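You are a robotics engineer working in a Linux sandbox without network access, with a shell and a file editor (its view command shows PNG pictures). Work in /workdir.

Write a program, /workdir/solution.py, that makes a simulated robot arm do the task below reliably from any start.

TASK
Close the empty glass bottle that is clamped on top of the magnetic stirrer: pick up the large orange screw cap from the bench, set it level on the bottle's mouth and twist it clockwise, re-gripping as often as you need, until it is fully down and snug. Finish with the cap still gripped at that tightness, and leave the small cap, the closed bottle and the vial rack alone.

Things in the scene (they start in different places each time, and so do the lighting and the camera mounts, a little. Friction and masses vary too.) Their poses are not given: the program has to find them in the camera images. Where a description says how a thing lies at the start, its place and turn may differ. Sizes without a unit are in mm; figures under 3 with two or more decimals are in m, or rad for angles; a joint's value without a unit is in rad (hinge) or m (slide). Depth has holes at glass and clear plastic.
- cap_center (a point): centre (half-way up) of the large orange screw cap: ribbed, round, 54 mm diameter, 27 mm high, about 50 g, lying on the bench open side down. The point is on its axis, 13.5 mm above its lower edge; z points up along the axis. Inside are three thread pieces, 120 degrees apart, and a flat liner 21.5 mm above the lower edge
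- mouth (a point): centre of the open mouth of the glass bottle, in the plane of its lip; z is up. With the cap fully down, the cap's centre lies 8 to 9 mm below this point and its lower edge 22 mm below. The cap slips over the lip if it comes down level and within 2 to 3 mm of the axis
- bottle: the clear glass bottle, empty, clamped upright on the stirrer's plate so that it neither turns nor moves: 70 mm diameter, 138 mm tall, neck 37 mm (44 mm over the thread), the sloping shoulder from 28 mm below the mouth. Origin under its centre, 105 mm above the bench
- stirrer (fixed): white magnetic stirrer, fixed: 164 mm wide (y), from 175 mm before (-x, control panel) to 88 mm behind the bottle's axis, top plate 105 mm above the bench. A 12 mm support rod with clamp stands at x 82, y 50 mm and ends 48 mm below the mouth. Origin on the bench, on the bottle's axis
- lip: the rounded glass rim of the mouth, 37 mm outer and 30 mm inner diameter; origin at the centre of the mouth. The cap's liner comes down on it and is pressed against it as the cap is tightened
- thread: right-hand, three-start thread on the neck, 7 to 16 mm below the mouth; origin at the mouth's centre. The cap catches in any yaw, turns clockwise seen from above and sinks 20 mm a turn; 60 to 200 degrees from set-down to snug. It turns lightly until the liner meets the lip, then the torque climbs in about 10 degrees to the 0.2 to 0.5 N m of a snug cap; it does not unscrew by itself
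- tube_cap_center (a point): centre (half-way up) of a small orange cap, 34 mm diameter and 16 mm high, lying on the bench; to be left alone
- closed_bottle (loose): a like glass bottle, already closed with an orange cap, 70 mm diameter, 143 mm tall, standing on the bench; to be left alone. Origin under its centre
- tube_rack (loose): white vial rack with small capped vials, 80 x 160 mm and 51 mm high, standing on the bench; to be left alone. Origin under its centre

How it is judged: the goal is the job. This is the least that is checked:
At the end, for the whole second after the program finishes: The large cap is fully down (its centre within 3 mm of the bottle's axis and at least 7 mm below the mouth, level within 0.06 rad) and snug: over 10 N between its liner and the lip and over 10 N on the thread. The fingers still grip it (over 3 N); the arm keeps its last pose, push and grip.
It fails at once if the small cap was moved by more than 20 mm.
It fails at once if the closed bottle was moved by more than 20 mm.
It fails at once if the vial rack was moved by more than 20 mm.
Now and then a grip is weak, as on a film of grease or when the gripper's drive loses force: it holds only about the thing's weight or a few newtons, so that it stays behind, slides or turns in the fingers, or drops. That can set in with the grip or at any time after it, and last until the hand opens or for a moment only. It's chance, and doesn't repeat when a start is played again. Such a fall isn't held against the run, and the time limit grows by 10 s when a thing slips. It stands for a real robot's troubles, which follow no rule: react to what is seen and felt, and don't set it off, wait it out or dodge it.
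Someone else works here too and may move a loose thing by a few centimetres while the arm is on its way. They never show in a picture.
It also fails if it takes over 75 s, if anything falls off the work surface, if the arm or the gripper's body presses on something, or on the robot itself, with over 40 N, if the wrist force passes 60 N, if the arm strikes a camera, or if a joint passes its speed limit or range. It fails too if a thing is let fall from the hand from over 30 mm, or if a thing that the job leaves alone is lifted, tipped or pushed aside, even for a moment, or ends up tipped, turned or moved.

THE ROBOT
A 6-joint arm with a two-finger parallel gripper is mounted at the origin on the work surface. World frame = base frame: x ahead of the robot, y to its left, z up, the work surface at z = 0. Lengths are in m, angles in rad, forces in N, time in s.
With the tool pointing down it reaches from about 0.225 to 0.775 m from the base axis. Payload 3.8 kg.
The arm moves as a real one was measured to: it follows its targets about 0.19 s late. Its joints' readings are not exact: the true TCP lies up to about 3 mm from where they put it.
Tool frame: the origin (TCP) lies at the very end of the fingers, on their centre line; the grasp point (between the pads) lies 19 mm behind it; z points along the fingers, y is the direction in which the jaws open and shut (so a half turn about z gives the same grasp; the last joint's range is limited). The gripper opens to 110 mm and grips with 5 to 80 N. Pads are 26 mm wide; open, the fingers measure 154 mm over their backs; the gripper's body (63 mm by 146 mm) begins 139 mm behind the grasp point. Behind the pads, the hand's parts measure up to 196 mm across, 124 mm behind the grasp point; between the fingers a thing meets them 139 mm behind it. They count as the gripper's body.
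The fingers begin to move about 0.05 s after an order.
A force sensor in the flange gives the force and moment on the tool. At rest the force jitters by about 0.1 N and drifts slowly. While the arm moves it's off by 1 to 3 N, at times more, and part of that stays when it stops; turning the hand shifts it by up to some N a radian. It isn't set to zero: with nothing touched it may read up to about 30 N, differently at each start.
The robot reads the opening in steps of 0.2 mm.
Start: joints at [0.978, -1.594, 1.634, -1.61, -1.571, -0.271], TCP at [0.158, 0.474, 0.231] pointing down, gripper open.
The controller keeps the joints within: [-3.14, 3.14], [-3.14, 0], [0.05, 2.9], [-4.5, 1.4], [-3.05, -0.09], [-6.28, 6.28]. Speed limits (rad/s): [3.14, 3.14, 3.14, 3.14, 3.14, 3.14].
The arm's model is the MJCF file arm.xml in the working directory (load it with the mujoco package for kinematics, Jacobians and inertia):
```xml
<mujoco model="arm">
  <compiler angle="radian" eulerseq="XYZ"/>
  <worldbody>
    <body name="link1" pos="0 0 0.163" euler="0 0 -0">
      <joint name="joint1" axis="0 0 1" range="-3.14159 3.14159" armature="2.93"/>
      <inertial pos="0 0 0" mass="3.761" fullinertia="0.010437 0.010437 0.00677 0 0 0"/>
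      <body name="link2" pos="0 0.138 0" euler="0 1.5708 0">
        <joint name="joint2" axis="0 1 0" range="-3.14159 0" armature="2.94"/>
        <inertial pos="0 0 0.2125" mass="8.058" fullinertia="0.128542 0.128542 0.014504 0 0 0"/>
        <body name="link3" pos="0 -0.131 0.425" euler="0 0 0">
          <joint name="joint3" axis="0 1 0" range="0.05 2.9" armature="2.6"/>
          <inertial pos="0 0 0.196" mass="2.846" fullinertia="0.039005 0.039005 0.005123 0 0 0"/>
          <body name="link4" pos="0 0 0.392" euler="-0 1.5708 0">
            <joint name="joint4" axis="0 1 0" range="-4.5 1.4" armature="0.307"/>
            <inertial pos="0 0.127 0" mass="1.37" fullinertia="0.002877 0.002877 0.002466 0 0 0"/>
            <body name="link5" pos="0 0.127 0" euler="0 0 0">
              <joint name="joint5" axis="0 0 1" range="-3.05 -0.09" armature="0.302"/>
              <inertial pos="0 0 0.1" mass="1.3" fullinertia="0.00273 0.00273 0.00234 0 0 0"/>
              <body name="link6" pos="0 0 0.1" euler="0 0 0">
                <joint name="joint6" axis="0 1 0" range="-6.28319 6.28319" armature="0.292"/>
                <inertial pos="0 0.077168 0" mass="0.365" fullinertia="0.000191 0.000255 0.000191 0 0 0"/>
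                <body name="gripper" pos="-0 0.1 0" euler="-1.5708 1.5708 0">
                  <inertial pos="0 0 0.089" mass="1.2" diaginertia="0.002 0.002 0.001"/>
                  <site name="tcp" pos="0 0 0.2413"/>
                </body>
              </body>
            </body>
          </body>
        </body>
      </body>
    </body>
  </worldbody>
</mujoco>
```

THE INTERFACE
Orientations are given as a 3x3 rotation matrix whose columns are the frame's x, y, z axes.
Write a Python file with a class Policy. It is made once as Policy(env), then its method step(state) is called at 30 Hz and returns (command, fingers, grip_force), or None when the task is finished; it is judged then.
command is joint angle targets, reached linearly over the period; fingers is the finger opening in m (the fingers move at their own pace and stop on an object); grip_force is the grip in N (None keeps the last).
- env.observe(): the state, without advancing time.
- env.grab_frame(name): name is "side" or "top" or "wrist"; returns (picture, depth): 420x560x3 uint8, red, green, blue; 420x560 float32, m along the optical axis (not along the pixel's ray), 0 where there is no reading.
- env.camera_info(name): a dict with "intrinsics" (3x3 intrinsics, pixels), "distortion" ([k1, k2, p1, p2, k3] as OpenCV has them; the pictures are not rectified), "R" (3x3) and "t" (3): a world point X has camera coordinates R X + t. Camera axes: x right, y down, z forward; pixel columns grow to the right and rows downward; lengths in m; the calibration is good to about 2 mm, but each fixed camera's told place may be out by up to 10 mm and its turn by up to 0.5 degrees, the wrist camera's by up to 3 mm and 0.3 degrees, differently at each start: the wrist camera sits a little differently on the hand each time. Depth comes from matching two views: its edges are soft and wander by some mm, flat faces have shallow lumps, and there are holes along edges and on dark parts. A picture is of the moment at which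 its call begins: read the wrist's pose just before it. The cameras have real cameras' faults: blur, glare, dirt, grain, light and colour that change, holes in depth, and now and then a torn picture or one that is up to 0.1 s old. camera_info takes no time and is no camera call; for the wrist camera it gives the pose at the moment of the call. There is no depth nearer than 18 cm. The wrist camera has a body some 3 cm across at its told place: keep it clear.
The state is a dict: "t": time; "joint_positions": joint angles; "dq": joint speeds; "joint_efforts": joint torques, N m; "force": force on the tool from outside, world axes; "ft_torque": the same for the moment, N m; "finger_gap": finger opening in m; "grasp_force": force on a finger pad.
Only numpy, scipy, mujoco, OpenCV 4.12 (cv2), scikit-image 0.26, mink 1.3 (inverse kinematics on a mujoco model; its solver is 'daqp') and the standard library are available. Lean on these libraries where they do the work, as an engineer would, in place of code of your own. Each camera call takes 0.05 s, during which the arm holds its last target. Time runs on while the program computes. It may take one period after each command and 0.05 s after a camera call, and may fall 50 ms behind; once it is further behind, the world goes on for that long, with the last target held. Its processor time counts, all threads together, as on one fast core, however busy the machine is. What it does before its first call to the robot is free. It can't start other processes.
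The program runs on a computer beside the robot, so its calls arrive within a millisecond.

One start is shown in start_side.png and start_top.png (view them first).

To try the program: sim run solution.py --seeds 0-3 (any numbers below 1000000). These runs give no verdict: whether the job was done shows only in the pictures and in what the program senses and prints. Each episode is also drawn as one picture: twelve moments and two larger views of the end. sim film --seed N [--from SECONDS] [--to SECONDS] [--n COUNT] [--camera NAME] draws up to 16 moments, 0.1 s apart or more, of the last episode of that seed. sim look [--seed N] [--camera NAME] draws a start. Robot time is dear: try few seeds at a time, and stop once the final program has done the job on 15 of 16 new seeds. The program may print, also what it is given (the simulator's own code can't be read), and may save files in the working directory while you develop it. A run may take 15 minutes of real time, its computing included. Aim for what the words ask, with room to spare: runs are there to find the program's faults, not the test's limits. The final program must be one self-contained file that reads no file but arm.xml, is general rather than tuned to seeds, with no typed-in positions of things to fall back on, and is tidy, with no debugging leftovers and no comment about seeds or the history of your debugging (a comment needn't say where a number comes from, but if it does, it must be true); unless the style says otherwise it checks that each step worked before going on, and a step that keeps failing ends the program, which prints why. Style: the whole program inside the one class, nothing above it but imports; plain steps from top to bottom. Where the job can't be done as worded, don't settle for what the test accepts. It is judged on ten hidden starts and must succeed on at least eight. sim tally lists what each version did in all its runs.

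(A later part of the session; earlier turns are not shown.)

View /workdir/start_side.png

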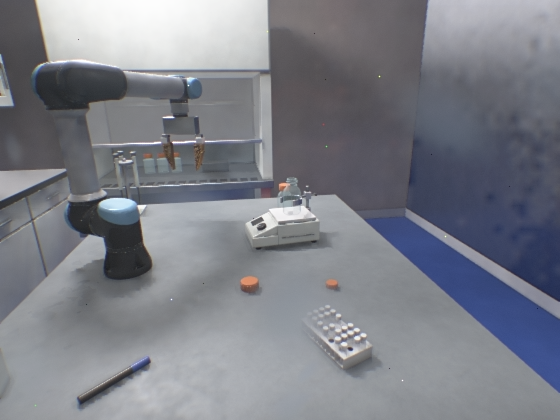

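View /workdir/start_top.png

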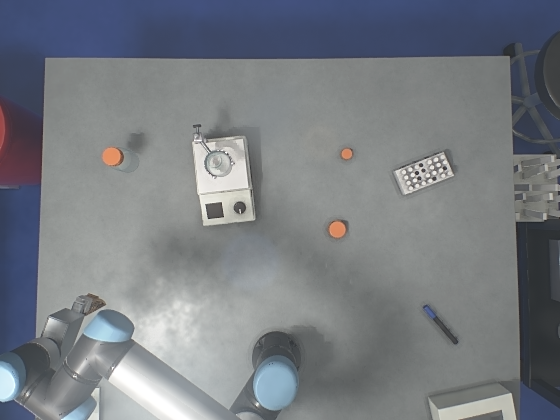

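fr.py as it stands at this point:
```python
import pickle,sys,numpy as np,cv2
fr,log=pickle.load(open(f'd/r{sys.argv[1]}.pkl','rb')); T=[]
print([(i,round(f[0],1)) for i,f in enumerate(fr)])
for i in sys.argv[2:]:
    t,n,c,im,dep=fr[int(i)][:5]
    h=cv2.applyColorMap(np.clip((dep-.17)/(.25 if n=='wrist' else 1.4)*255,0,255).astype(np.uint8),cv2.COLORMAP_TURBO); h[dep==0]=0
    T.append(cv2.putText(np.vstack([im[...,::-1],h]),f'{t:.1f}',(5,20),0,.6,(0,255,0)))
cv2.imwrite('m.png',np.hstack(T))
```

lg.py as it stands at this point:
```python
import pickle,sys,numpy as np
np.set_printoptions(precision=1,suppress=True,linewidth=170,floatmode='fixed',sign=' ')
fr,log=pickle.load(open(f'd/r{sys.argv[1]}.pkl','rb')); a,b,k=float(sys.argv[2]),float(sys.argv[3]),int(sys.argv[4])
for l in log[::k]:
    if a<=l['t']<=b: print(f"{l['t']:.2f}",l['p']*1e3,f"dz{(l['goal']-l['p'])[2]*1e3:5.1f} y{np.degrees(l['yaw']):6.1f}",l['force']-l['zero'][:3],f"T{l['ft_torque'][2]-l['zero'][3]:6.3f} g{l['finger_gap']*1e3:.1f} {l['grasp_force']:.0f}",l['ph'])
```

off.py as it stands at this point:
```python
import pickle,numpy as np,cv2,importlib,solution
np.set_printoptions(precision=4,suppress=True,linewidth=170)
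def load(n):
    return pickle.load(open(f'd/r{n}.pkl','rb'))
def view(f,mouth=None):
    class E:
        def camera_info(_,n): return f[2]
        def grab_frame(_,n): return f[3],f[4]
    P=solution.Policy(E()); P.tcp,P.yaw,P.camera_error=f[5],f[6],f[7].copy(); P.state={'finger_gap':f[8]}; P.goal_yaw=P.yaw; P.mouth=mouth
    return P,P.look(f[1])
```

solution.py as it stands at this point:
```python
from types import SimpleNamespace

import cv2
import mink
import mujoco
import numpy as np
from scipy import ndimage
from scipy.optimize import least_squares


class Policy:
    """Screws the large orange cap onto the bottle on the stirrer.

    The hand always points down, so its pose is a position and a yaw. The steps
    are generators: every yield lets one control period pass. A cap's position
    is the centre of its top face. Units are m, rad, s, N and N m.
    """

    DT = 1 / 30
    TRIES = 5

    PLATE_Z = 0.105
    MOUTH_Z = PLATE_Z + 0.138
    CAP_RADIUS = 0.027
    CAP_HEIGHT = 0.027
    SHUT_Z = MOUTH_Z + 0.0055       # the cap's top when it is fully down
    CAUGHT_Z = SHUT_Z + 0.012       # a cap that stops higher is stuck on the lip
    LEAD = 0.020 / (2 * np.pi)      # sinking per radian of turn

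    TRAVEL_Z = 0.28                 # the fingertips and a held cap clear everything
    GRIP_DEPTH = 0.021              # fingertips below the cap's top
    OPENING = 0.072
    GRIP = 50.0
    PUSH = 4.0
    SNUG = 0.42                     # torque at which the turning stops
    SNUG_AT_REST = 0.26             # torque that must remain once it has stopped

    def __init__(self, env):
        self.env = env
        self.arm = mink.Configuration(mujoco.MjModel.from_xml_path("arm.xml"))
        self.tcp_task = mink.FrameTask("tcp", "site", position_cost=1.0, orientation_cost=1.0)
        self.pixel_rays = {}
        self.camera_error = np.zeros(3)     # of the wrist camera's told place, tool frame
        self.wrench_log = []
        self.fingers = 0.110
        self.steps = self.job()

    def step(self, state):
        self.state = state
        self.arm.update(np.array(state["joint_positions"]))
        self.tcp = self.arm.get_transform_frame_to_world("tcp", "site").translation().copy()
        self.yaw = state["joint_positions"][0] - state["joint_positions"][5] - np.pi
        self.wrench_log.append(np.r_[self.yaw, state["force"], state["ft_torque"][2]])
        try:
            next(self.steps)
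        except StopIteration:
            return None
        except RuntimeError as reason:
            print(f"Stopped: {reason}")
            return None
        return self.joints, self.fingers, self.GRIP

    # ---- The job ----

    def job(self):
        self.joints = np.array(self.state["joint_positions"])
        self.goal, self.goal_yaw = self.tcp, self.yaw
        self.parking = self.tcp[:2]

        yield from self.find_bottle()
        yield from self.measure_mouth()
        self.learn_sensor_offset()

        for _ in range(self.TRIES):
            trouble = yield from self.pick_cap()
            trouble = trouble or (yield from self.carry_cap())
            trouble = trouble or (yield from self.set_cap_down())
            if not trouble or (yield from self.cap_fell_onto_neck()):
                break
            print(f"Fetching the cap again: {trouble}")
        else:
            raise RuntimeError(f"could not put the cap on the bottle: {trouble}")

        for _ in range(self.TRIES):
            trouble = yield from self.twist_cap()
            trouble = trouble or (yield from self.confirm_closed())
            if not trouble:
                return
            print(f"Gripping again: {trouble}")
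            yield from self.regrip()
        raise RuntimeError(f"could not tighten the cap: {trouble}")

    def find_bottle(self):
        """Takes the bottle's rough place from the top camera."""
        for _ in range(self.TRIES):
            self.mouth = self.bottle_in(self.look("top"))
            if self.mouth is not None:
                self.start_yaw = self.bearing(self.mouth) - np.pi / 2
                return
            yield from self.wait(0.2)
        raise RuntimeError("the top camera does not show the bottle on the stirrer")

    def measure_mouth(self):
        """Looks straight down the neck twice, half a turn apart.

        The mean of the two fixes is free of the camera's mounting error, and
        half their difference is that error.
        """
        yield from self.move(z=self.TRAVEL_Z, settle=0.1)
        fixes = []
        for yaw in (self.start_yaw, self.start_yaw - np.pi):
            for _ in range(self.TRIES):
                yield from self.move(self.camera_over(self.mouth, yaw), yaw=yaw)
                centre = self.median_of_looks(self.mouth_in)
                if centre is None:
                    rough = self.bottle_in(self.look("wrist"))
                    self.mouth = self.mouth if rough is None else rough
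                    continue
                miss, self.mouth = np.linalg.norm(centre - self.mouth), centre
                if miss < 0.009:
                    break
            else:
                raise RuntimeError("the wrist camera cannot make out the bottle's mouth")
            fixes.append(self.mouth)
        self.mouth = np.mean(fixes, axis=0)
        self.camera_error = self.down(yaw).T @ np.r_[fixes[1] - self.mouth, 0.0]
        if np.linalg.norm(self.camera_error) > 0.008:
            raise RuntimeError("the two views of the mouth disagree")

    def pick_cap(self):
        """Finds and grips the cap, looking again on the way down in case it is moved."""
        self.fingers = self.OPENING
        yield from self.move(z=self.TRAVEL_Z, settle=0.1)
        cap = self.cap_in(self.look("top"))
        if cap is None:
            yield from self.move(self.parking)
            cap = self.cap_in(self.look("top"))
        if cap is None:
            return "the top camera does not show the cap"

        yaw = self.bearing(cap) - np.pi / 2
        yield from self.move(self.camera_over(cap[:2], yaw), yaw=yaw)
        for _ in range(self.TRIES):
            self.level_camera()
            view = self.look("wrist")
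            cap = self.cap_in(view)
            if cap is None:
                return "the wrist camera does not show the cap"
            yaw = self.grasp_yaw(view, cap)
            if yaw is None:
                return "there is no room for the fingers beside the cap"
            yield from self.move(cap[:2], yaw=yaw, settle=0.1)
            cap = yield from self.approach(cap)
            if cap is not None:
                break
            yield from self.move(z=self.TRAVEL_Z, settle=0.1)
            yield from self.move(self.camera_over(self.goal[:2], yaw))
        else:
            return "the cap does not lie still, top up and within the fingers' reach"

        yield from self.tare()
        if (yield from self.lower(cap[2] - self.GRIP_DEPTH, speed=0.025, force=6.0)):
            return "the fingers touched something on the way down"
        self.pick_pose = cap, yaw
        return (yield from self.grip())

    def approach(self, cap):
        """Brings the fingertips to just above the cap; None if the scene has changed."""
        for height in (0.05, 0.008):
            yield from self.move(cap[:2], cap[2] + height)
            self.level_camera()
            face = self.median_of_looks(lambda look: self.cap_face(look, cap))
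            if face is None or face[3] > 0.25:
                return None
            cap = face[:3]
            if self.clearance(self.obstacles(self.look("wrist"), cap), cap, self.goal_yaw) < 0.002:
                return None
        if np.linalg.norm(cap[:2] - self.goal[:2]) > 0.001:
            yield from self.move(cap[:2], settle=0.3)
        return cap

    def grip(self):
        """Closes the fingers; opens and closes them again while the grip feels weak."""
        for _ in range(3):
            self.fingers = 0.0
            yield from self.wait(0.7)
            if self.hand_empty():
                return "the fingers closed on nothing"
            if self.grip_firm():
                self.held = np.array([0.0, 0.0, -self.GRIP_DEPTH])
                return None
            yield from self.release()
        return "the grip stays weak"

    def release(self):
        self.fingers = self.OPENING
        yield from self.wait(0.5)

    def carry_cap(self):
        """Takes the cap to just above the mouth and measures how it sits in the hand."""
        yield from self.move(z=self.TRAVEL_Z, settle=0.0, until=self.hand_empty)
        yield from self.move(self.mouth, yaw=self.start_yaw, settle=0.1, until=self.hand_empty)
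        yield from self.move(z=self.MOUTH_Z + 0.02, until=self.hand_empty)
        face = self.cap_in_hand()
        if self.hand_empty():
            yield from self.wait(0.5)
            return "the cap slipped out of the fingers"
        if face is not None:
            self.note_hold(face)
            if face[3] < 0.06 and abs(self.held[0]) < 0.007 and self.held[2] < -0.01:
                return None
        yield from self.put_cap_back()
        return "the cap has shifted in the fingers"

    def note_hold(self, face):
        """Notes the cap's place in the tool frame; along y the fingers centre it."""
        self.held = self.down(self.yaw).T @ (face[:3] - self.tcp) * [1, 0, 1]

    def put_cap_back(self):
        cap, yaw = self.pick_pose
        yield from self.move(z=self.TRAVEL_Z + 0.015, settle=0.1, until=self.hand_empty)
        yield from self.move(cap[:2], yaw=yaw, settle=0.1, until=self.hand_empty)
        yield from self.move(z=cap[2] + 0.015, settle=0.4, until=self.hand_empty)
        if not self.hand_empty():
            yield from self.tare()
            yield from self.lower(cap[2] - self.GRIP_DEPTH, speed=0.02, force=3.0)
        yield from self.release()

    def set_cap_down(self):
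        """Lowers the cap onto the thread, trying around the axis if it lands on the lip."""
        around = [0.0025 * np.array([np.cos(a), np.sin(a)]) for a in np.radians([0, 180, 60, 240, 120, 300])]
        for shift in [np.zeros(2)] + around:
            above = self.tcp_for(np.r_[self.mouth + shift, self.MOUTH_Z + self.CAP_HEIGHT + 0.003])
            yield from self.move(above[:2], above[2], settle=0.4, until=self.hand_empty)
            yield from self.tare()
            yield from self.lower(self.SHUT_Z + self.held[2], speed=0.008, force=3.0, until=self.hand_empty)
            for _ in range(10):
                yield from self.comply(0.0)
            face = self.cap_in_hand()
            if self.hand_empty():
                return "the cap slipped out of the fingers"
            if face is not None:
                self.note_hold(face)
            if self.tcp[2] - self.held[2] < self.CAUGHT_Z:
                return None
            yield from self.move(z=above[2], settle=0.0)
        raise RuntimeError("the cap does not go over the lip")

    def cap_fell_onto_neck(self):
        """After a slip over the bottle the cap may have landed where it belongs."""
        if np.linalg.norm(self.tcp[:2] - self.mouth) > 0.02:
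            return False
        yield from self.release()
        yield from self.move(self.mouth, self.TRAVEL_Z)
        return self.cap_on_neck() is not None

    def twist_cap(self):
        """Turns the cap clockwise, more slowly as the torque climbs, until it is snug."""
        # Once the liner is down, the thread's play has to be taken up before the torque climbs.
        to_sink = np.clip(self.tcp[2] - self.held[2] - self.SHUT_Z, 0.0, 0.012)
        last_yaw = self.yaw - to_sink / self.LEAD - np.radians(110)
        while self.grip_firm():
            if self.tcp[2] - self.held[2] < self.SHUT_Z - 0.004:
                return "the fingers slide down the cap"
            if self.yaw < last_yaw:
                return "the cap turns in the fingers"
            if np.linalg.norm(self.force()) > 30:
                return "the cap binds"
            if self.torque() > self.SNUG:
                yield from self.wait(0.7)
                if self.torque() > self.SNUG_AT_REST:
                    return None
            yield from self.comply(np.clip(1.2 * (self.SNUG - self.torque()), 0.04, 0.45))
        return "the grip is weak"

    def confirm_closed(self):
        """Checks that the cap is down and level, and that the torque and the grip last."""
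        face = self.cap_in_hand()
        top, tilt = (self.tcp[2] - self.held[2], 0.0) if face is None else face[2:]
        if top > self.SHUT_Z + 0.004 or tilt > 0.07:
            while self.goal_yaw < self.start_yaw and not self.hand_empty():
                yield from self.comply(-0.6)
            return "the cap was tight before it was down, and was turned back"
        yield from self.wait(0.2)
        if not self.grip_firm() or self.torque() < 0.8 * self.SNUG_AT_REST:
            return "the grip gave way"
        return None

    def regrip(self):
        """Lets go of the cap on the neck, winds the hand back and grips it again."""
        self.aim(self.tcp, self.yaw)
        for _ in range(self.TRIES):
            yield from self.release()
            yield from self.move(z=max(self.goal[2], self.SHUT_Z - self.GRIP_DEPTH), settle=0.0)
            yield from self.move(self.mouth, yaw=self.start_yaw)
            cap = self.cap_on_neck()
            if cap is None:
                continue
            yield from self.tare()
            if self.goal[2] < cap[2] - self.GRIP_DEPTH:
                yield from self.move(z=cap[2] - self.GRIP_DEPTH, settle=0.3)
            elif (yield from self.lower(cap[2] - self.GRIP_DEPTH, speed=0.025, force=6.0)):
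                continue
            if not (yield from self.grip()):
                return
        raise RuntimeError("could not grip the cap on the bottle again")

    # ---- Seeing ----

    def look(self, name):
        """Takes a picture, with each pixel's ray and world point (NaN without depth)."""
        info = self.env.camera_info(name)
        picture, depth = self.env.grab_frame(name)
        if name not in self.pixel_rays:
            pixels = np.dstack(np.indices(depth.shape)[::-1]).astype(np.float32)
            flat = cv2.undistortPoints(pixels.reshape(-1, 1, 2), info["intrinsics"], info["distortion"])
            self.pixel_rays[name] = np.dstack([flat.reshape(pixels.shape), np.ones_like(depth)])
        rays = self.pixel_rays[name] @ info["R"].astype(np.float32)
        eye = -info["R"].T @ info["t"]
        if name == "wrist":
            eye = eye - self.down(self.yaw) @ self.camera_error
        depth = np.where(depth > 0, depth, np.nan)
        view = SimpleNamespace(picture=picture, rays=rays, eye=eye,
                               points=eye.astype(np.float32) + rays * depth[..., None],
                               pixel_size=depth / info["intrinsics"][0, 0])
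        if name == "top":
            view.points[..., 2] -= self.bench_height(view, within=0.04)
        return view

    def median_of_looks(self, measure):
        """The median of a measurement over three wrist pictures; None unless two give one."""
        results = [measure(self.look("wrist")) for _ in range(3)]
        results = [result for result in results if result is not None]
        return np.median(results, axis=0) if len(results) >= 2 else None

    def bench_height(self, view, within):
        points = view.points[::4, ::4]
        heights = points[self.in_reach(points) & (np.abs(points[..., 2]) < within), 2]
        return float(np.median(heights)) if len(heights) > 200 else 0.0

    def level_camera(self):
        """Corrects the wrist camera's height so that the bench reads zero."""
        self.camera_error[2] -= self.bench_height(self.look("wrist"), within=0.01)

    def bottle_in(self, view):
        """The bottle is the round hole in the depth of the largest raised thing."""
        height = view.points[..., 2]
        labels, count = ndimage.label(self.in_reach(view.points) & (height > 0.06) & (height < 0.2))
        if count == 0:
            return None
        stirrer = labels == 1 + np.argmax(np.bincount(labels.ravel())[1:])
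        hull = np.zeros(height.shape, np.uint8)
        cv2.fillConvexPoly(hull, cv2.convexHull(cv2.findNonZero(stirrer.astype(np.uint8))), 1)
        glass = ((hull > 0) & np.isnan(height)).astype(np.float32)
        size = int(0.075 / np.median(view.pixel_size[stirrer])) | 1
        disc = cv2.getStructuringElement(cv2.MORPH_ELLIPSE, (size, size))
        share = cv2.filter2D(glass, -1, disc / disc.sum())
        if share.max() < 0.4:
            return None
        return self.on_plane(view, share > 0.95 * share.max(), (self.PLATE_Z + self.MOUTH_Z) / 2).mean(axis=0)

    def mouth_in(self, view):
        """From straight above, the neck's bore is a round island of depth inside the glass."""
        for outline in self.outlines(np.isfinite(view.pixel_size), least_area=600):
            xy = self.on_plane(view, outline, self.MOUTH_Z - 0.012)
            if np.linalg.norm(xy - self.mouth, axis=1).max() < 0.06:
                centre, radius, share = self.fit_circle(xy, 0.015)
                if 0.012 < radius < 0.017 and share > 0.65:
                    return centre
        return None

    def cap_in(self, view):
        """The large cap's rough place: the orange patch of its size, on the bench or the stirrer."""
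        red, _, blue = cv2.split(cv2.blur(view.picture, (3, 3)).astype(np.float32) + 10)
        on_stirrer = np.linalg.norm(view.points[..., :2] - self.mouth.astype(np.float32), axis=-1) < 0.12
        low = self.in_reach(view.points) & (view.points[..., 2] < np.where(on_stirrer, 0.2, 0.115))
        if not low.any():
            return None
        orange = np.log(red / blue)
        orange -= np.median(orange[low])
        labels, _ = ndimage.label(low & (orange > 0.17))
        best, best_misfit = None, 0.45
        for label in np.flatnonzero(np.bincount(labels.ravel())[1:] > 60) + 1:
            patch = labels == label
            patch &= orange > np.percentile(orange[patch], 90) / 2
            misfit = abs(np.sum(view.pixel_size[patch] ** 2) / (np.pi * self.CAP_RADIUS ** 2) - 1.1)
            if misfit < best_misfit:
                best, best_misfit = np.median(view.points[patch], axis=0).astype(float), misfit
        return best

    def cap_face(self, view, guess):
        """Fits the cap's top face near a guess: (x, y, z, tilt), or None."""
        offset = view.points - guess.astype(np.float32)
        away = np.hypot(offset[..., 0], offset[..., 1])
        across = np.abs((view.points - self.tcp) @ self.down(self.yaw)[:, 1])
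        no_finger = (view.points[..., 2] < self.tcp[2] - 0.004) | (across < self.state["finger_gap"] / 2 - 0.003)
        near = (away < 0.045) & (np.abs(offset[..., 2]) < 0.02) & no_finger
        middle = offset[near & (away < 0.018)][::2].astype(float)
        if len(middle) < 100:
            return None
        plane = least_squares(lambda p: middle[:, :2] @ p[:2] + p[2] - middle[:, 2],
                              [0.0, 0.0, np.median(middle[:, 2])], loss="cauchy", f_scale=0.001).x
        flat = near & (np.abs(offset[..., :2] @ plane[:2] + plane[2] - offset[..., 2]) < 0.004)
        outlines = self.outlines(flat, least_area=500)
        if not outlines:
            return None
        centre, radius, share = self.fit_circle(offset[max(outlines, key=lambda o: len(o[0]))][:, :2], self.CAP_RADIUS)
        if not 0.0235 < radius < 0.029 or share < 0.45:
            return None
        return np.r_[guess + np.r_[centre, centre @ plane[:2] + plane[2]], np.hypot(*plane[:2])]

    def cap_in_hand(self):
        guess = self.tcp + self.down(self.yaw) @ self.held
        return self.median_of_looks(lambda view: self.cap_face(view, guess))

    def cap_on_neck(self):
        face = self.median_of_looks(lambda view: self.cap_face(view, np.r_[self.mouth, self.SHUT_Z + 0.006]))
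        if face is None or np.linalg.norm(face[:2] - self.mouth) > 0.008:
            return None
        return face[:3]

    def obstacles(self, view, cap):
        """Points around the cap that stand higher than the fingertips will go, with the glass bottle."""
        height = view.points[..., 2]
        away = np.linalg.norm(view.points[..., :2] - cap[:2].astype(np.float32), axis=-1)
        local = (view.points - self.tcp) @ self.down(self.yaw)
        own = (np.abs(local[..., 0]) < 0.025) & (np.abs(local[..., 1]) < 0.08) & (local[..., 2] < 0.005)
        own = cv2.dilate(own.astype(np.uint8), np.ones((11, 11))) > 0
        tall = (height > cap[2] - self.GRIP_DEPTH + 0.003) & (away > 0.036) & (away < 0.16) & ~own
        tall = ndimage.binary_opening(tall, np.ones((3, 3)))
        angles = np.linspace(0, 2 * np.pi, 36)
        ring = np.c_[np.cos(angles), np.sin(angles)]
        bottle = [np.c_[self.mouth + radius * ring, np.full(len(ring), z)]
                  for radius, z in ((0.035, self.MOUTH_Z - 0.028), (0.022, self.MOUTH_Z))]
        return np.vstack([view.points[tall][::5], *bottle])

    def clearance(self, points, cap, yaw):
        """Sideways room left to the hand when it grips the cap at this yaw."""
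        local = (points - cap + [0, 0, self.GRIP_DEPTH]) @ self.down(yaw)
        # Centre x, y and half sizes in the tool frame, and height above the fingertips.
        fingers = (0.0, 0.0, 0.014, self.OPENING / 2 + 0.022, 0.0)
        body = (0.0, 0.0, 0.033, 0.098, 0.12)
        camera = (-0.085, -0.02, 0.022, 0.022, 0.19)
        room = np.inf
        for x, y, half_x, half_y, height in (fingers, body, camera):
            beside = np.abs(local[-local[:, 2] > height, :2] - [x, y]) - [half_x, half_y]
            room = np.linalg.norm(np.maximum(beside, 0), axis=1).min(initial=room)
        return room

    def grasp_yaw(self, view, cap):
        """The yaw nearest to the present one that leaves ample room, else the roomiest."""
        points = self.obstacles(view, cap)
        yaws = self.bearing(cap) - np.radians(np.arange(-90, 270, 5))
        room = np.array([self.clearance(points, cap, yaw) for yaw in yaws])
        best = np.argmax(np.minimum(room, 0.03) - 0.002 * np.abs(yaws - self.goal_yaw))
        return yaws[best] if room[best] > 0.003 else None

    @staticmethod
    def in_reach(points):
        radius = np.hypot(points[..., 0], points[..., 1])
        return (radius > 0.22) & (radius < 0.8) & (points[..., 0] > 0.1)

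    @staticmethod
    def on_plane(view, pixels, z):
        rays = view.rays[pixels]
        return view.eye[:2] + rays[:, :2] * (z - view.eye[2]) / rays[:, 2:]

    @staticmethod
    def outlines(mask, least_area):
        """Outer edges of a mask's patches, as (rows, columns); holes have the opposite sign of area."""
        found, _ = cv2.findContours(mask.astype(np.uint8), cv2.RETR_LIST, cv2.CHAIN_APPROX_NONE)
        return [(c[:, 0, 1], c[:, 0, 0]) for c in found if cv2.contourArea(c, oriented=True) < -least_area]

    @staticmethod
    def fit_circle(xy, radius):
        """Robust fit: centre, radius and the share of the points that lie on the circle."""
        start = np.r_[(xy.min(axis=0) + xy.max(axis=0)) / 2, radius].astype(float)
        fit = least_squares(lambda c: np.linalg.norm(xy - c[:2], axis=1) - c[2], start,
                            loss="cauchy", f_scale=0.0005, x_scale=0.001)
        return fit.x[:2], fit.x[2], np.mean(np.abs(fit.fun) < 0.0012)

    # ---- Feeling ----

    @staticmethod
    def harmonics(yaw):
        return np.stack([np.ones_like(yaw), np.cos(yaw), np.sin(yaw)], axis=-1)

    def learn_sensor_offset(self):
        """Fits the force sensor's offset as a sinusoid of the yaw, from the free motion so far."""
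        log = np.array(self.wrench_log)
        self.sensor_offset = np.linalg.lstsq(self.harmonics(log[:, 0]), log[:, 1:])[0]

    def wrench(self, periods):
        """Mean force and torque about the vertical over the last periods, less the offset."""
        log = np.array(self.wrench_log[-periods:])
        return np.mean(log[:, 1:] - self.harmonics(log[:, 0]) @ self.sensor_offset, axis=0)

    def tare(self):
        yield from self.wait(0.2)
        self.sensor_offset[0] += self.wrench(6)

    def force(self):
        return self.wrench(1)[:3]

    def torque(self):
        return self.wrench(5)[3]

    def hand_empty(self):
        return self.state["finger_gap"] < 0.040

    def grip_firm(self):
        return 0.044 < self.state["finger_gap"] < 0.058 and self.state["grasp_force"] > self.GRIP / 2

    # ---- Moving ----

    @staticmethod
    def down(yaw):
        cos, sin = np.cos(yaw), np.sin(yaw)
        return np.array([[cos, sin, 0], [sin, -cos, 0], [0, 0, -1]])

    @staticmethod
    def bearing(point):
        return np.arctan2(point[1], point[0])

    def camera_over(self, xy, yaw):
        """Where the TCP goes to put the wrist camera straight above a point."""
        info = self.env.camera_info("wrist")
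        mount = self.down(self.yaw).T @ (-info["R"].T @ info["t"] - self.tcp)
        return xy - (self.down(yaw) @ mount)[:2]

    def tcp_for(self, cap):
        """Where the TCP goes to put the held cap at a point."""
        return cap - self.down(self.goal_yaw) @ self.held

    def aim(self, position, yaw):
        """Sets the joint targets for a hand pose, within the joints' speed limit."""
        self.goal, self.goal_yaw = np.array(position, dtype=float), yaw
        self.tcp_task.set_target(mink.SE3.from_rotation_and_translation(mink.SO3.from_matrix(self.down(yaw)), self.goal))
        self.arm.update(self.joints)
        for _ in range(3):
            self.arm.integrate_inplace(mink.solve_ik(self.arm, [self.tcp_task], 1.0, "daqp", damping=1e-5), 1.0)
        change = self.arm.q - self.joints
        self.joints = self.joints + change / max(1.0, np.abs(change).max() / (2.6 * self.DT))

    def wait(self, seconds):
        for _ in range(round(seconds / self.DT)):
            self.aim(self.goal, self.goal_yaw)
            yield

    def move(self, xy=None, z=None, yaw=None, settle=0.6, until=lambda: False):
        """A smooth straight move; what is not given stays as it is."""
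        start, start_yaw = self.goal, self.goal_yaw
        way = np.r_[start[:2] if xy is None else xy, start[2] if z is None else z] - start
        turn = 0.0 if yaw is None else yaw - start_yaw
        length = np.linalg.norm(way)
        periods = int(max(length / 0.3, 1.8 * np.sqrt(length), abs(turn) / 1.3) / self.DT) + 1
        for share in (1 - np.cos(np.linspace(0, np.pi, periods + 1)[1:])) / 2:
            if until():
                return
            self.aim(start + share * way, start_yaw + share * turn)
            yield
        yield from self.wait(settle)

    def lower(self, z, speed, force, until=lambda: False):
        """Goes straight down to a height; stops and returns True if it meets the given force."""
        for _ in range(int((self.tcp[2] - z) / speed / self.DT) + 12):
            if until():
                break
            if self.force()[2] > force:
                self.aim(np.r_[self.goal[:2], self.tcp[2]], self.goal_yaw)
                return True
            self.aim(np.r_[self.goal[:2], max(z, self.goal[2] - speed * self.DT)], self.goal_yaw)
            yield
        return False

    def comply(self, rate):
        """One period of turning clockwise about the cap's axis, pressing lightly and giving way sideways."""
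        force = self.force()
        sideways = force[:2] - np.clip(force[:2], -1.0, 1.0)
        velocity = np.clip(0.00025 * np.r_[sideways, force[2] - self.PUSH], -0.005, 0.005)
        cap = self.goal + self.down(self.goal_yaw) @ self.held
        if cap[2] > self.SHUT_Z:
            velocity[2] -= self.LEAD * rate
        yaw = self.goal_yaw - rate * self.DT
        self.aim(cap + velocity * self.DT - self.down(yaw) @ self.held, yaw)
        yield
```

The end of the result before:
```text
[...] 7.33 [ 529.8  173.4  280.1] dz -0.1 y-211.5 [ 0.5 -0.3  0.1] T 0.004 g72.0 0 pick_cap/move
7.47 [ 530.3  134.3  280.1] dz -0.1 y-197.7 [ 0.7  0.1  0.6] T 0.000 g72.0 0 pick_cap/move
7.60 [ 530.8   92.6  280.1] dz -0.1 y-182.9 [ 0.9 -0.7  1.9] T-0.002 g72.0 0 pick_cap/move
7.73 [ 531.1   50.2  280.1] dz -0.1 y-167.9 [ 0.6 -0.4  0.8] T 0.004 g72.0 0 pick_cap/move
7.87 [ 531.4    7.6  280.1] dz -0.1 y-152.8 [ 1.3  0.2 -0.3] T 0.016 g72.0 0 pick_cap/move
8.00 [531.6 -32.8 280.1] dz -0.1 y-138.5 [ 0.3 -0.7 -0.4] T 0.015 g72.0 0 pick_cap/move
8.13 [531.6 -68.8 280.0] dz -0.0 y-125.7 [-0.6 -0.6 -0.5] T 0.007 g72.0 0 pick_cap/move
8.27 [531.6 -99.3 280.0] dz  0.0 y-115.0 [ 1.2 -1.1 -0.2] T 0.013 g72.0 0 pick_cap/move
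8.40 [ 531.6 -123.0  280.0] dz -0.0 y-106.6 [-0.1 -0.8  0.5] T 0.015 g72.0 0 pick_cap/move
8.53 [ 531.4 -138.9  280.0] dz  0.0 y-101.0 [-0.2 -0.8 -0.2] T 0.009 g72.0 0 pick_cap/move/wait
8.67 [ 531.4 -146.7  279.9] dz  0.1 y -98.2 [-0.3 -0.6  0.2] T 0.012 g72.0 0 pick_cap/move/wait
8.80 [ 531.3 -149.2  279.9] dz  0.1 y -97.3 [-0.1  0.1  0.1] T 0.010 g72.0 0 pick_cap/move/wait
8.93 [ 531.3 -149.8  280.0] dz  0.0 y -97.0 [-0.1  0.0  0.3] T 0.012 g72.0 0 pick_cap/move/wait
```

```bash
cd /workdir; python - <<'E'
s=open('solution.py').read()
def rep(a,b):
    global s
    assert s.count(a)==1,a
    s=s.replace(a,b)
rep('''                yield from self.wait(0.7)
                if self.torque() > self.SNUG_AT_REST:
                    return None
''','''                return None
''')
rep("    SNUG = 0.42                     # torque at which the turning stops\n    SNUG_AT_REST = 0.26             # torque that must remain once it has stopped\n","    SNUG = 0.40                     # torque at which the turning stops\n")
rep("PUSH = 4.0","PUSH = 3.5")
rep('''and that the torque and the grip last."""
''','''and that the fingers still hold it firmly."""
        yield from self.wait(0.5)
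''')
rep('''        yield from self.wait(0.2)
        if not self.grip_firm() or self.torque() < 0.8 * self.SNUG_AT_REST:
            return "the grip gave way"
        return None
''','''        yield
        return None if self.grip_firm() else "the grip gave way"
''')
open('solution.py','w').write(s)
E
cat > inj.py <<'E'

Base2 = Policy
class Policy(Base2):
    t0=None; done=False
    def carry_cap(s):
        if s.t0 is None: s.t0=s.state['t']
        return (yield from super().carry_cap())
    def step(s, st):
        r=super().step(st)
        if r is None: return r
        if s.t0 is not None and DROP<st['t']-s.t0<DROP+0.25:
            if not s.done: print('inject drop',st['t'],s.tcp*1e3); s.done=True
            return r[0],0.056,r[2]
        return r
E
i=0; for d in 0.75 1.5 2.0; do i=$((i+1)); (cat solution.py wrap.py; echo "DROP=$d"; cat inj.py) > dev_inj.py; sim run dev_inj.py --seeds $((19+i)); done
```

```text
seed 20: ran (29.41 s, 0.06 s of it while the program computed)
  peaks (forces smoothed over 0.04 s; joint_speed as a share of its limit): {'wrist_N': 2.31, 'joint_speed': 0.82}; upsets: ['cap was moved 26 mm at 11.1 s']
  printed:
    inject drop 17.3833 [ 504.6 -252.   185.2]
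    17.8 inhand None
    Fetching the cap again: the cap slipped out of the fingers
    Fetching the cap again: the wrist camera does not show the cap
    Fetching the cap again: the wrist camera does not show the cap
    Fetching the cap again: the wrist camera does not show the cap
    Fetching the cap again: the wrist camera does not show the cap
    Stopped: could not put the cap on the bottle: the wrist camera does not show the cap
    log 16 camerr [-0.4  0.8 -0.8] F [0.3 0.3 0. ] T -0.002 j6 -0.003 grip 0 tcp-mouth [-251.  -418.5   31.5]
seed 20 drawn, picture: /workdir/pics/film_21_20.png
1 run
seed 21: stopped at 45.98 s: the program stopped with an error, or used up its computing time (45.98 s)
  peaks (forces smoothed over 0.04 s; joint_speed as a share of its limit): {'wrist_N': 6.02, 'joint_speed': 0.82}
  printed:
    Traceback (most recent call last):
      File "/workdir/dev_inj.py", line 633, in step
        r=super().step(st)
      File "/workdir/dev_inj.py", line 621, in step
        pickle.dump((s._fr,s._log),f); f.close()
        ~~~~~~~~~~~^^^^^^^^^^^^^^^^^^
    OSError: [Errno 27] File too large
    inject drop 17.8833 [516.7 -66.9 279.9]
    18.2 inhand None
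    Fetching the cap again: the cap slipped out of the fingers
    33.2 inhand (array([ -0.2,  -1.3, -20.8]), 'rel', array([ 1.2,  0.5, 35.3]), 'tilt 0.006 yaw 0')
    37.3 inhand (array([ -0.3,  -1.4, -20.9]), 'rel', array([1.5, 0.5, 3.9]), 'tilt 0.007 yaw -0')
    44.6 inhand (array([ -0.3,  -1.2, -20.9]), 'rel', array([-0.3, -0.5, -1.3]), 'tilt 0.004 yaw -145')
    hold T min 0.427 mean 0.434 max 0.440 last 0.432
seed 21 drawn, picture: /workdir/pics/film_22_21.png
1 run
seed 22: ran (27.13 s)
  peaks (forces smoothed over 0.04 s; joint_speed as a share of its limit): {'wrist_N': 2.19, 'joint_speed': 0.82}
  printed:
    inject drop 17.6 [547.8  83.4 280. ]
    18.4 inhand None
    Fetching the cap again: the cap slipped out of the fingers
    Fetching the cap again: the top camera does not show the cap
    Fetching the cap again: the top camera does not show the cap
    Fetching the cap again: the top camera does not show the cap
    Fetching the cap again: the top camera does not show the cap
    Stopped: could not put the cap on the bottle: the top camera does not show the cap
    log 18 camerr [0.1 0.3 2.2] F [-0.1 -0.  -0.1] T -0.004 j6 0.005 grip 0 tcp-mouth [-391.9  384.7   31.5]
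seed 22 drawn, picture: /workdir/pics/film_23_22.png
1 run
```

```bash
cd /workdir; sim film --seed 20 --from 17.3 --to 19.6 --n 12 --camera side;  sim film --seed 22 --from 17.5 --to 19.8 --n 12 --camera side; python fr.py 16 -2 -1; cp m.png m0.png; python fr.py 18 -1; python lg.py 18 17 19 3
```

View /workdir/m0.png

View /workdir/pics/film_23_22.png

```text
picture: /workdir/pics/part_0_20.png
picture: /workdir/pics/part_1_22.png
[(0, 0.0), (1, 3.1), (2, 3.1), (3, 3.1), (4, 4.1), (5, 4.1), (6, 4.1), (7, 7.2), (8, 7.2), (9, 7.2), (10, 7.5), (11, 10.1), (12, 10.1), (13, 12.3), (14, 12.3), (15, 12.3), (16, 12.3), (17, 12.3), (18, 13.5), (19, 13.5), (20, 13.5), (21, 13.5), (22, 13.5), (23, 17.8), (24, 17.8), (25, 17.8), (26, 18.5), (27, 21.8), (28, 25.1), (29, 25.1), (30, 25.3), (31, 26.1), (32, 26.1), (33, 26.3), (34, 27.0), (35, 27.0), (36, 27.3), (37, 27.9), (38, 27.9)]
[(0, 0.0), (1, 3.2), (2, 3.2), (3, 3.2), (4, 6.4), (5, 6.4), (6, 6.4), (7, 6.7), (8, 9.4), (9, 9.4), (10, 11.6), (11, 11.6), (12, 11.6), (13, 11.6), (14, 11.6), (15, 12.9), (16, 12.9), (17, 12.9), (18, 12.9), (19, 12.9), (20, 18.4), (21, 18.4), (22, 18.4), (23, 20.4), (24, 20.4), (25, 20.4), (26, 20.7), (27, 23.2), (28, 23.4), (29, 24.1), (30, 24.2), (31, 24.9), (32, 25.1), (33, 25.8)]
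17.00 [481.8 -80.8 279.8] dz  0.2 y-100.2 [-1.4 -2.3 -0.9] T-0.012 g51.2 50 carry_cap/carry_cap/move
17.10 [496.0 -47.2 280.1] dz -0.1 y -96.4 [ 0.3 -1.5 -0.0] T-0.010 g51.2 50 carry_cap/carry_cap/move
17.20 [511.1 -10.9 280.2] dz -0.2 y -92.3 [ 0.3 -0.4 -0.1] T-0.017 g51.2 50 carry_cap/carry_cap/move
17.30 [ 525.2   24.0  280.3] dz -0.3 y -88.4 [-0.2  0.6 -0.8] T 0.002 g51.2 50 carry_cap/carry_cap/move
17.40 [ 536.7   53.3  280.2] dz -0.2 y -85.1 [ 0.3  1.6 -2.1] T-0.010 g51.2 50 carry_cap/carry_cap/move
17.50 [ 544.3   73.4  280.0] dz -0.0 y -82.9 [ 0.3  1.6 -1.0] T-0.008 g51.2 50 carry_cap/carry_cap/move/wait
17.60 [ 547.8   83.4  280.0] dz -5.2 y -81.9 [ 0.3  1.2 -0.6] T-0.003 g51.2 50 carry_cap/carry_cap/move
17.70 [ 549.3   87.3  278.7] dz-13.2 y -81.4 [ 0.3  0.2  0.1] T-0.011 g54.3 0 carry_cap/carry_cap/move
17.80 [ 549.9   88.8  273.6] dz-10.6 y -81.3 [-0.0  0.0  0.7] T-0.002 g55.8 0 carry_cap/carry_cap/move/wait
17.90 [ 549.9   89.3  267.8] dz -4.8 y -81.2 [ 0.1  0.2 -0.8] T 0.009 g54.4 0 carry_cap/carry_cap/move/wait
18.00 [ 550.0   89.5  264.9] dz -1.9 y -81.2 [-0.2  0.4 -0.6] T 0.006 g23.7 0 carry_cap/carry_cap/move/wait
18.10 [ 550.0   89.5  263.7] dz -0.7 y -81.2 [-0.2 -0.2  0.3] T-0.003 g3.0 0 carry_cap/carry_cap/move/wait
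18.20 [ 550.1   89.6  263.4] dz -0.4 y -81.2 [-0.3  0.1  1.0] T-0.001 g0.5 1 carry_cap/carry_cap/move/wait
18.30 [ 550.1   89.5  263.2] dz -0.2 y -81.2 [ 0.0  0.3  1.2] T 0.003 g0.5 1 carry_cap/carry_cap/move/wait
18.40 [ 550.1   89.6  263.2] dz -0.2 y -81.2 [-0.3  0.1  1.3] T 0.003 g0.5 1 carry_cap/carry_cap/wait
18.65 [ 550.1   89.5  263.1] dz -0.1 y -81.2 [-0.1  0.2  1.5] T-0.001 g0.5 1 carry_cap/carry_cap/wait
18.75 [ 550.1   89.6  263.1] dz -0.1 y -81.2 [ 0.1 -0.1  1.3] T 0.007 g0.5 1 carry_cap/carry_cap/wait
18.85 [ 550.1   89.5  263.2] dz -0.2 y -81.2 [ 0.0  0.1  1.2] T 0.010 g0.5 1 carry_cap/carry_cap/wait
18.95 [ 550.1   89.5  263.1] dz -0.1 y -81.2 [-0.4  0.4  1.4] T 0.004 g0.5 1 carry_cap/carry_cap/wait
```

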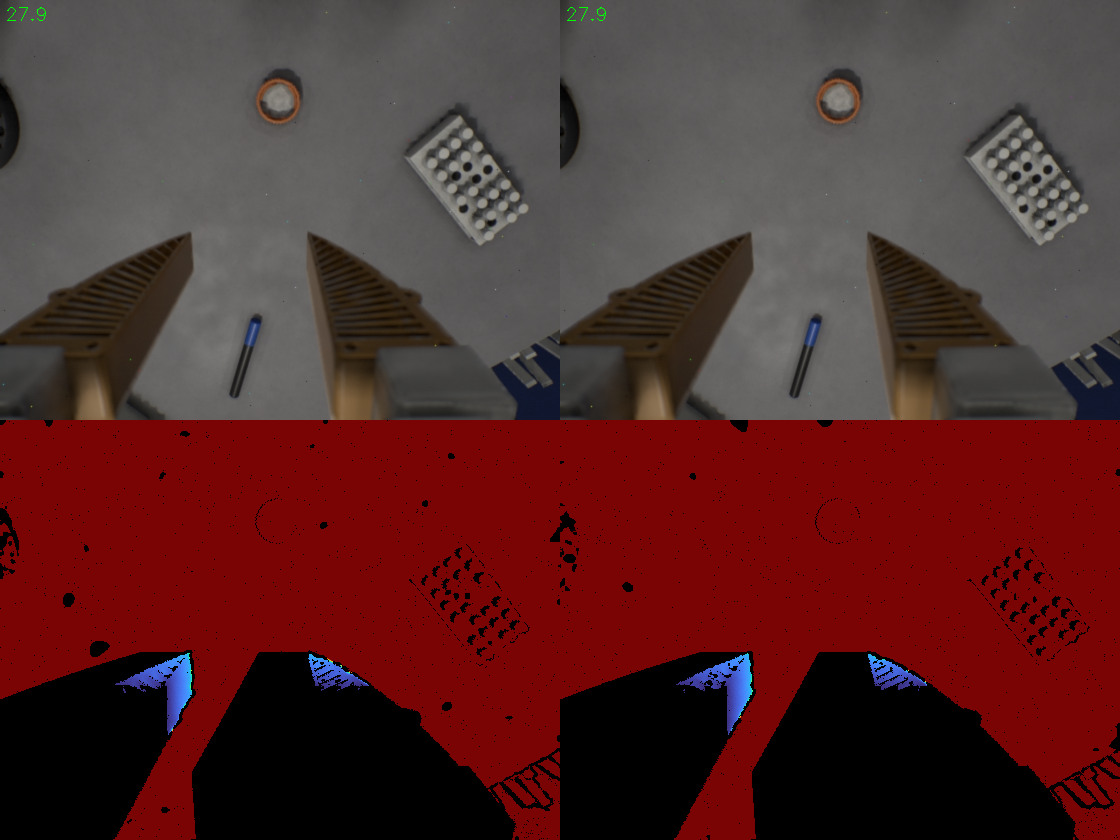

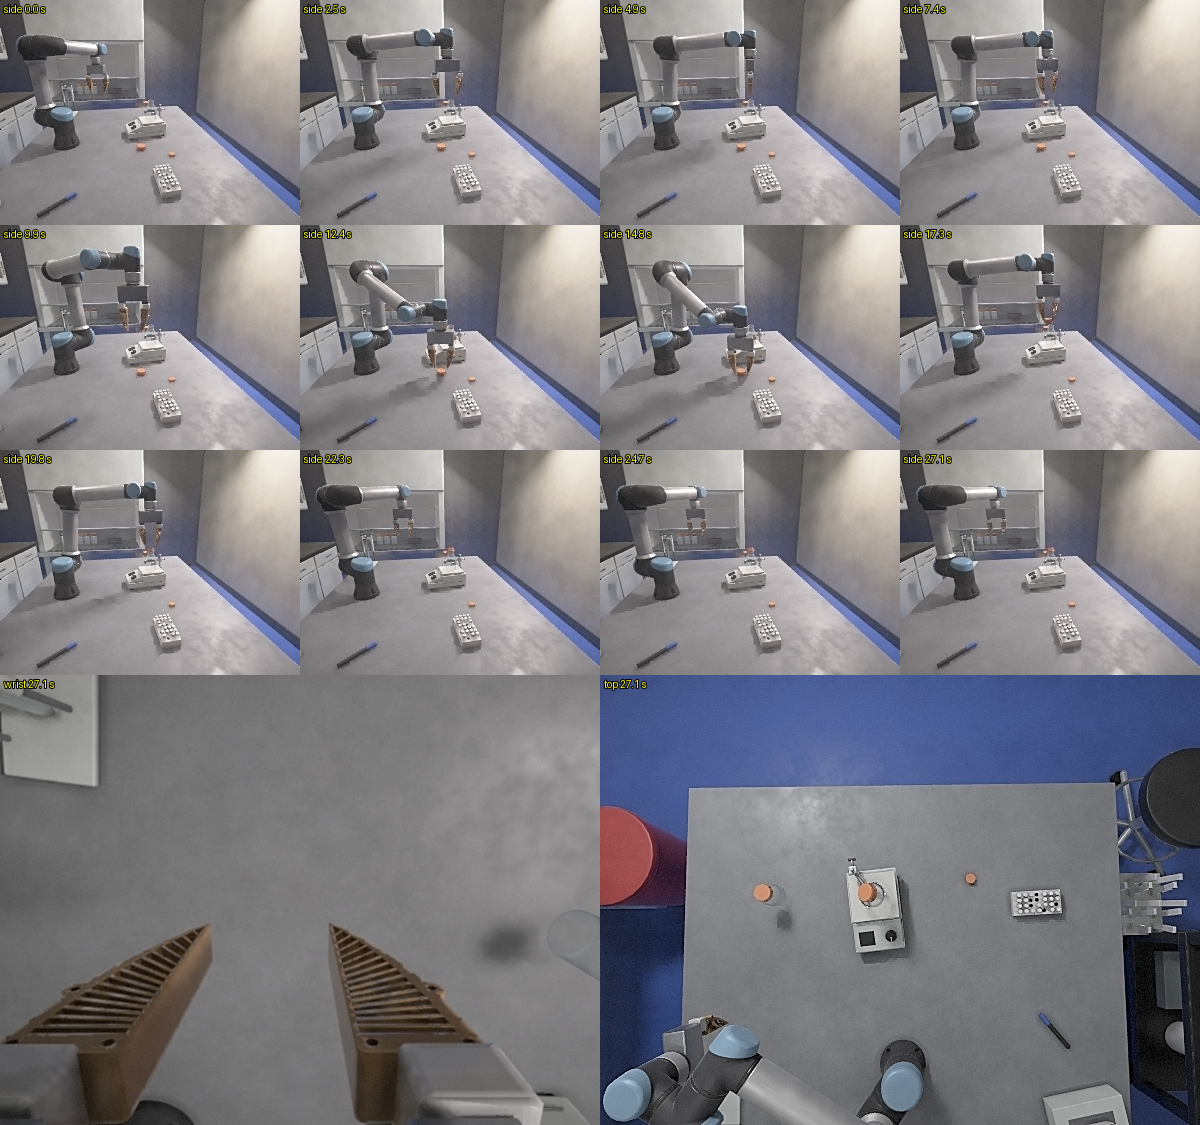

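```bash
cd /workdir; python fr.py 18 20 23 >/dev/null; cat > t4.py <<'E'
from off import *
fr,log=load(18)
P,v=view(fr[23],np.array([.55,.0897])); print(fr[23][5],P.cap_face(v,np.r_[P.mouth,.2545]))
fc=P.fit_circle
P.fit_circle=lambda a,b:(print(fc(a,b)),fc(a,b))[1]
P.cap_face(v,np.r_[P.mouth,.2545])
X=v.points; m=(np.linalg.norm(X[...,:2]-P.mouth,axis=-1)<.018)&(X[...,2]>.23); Q=X[m]-np.r_[P.mouth,0]; print(np.linalg.lstsq(np.c_[Q[:,:2],Q[:,0]*0+1],Q[:,2])[0])
E
python t4.py
```

View /workdir/m.png

```text
[0.5501 0.0896 0.28  ] None
(array([0.0017, 0.0127]), np.float64(0.024324539590830224), np.float64(0.44782608695652176))
[ 0.0276 -0.3528  0.2555]
```

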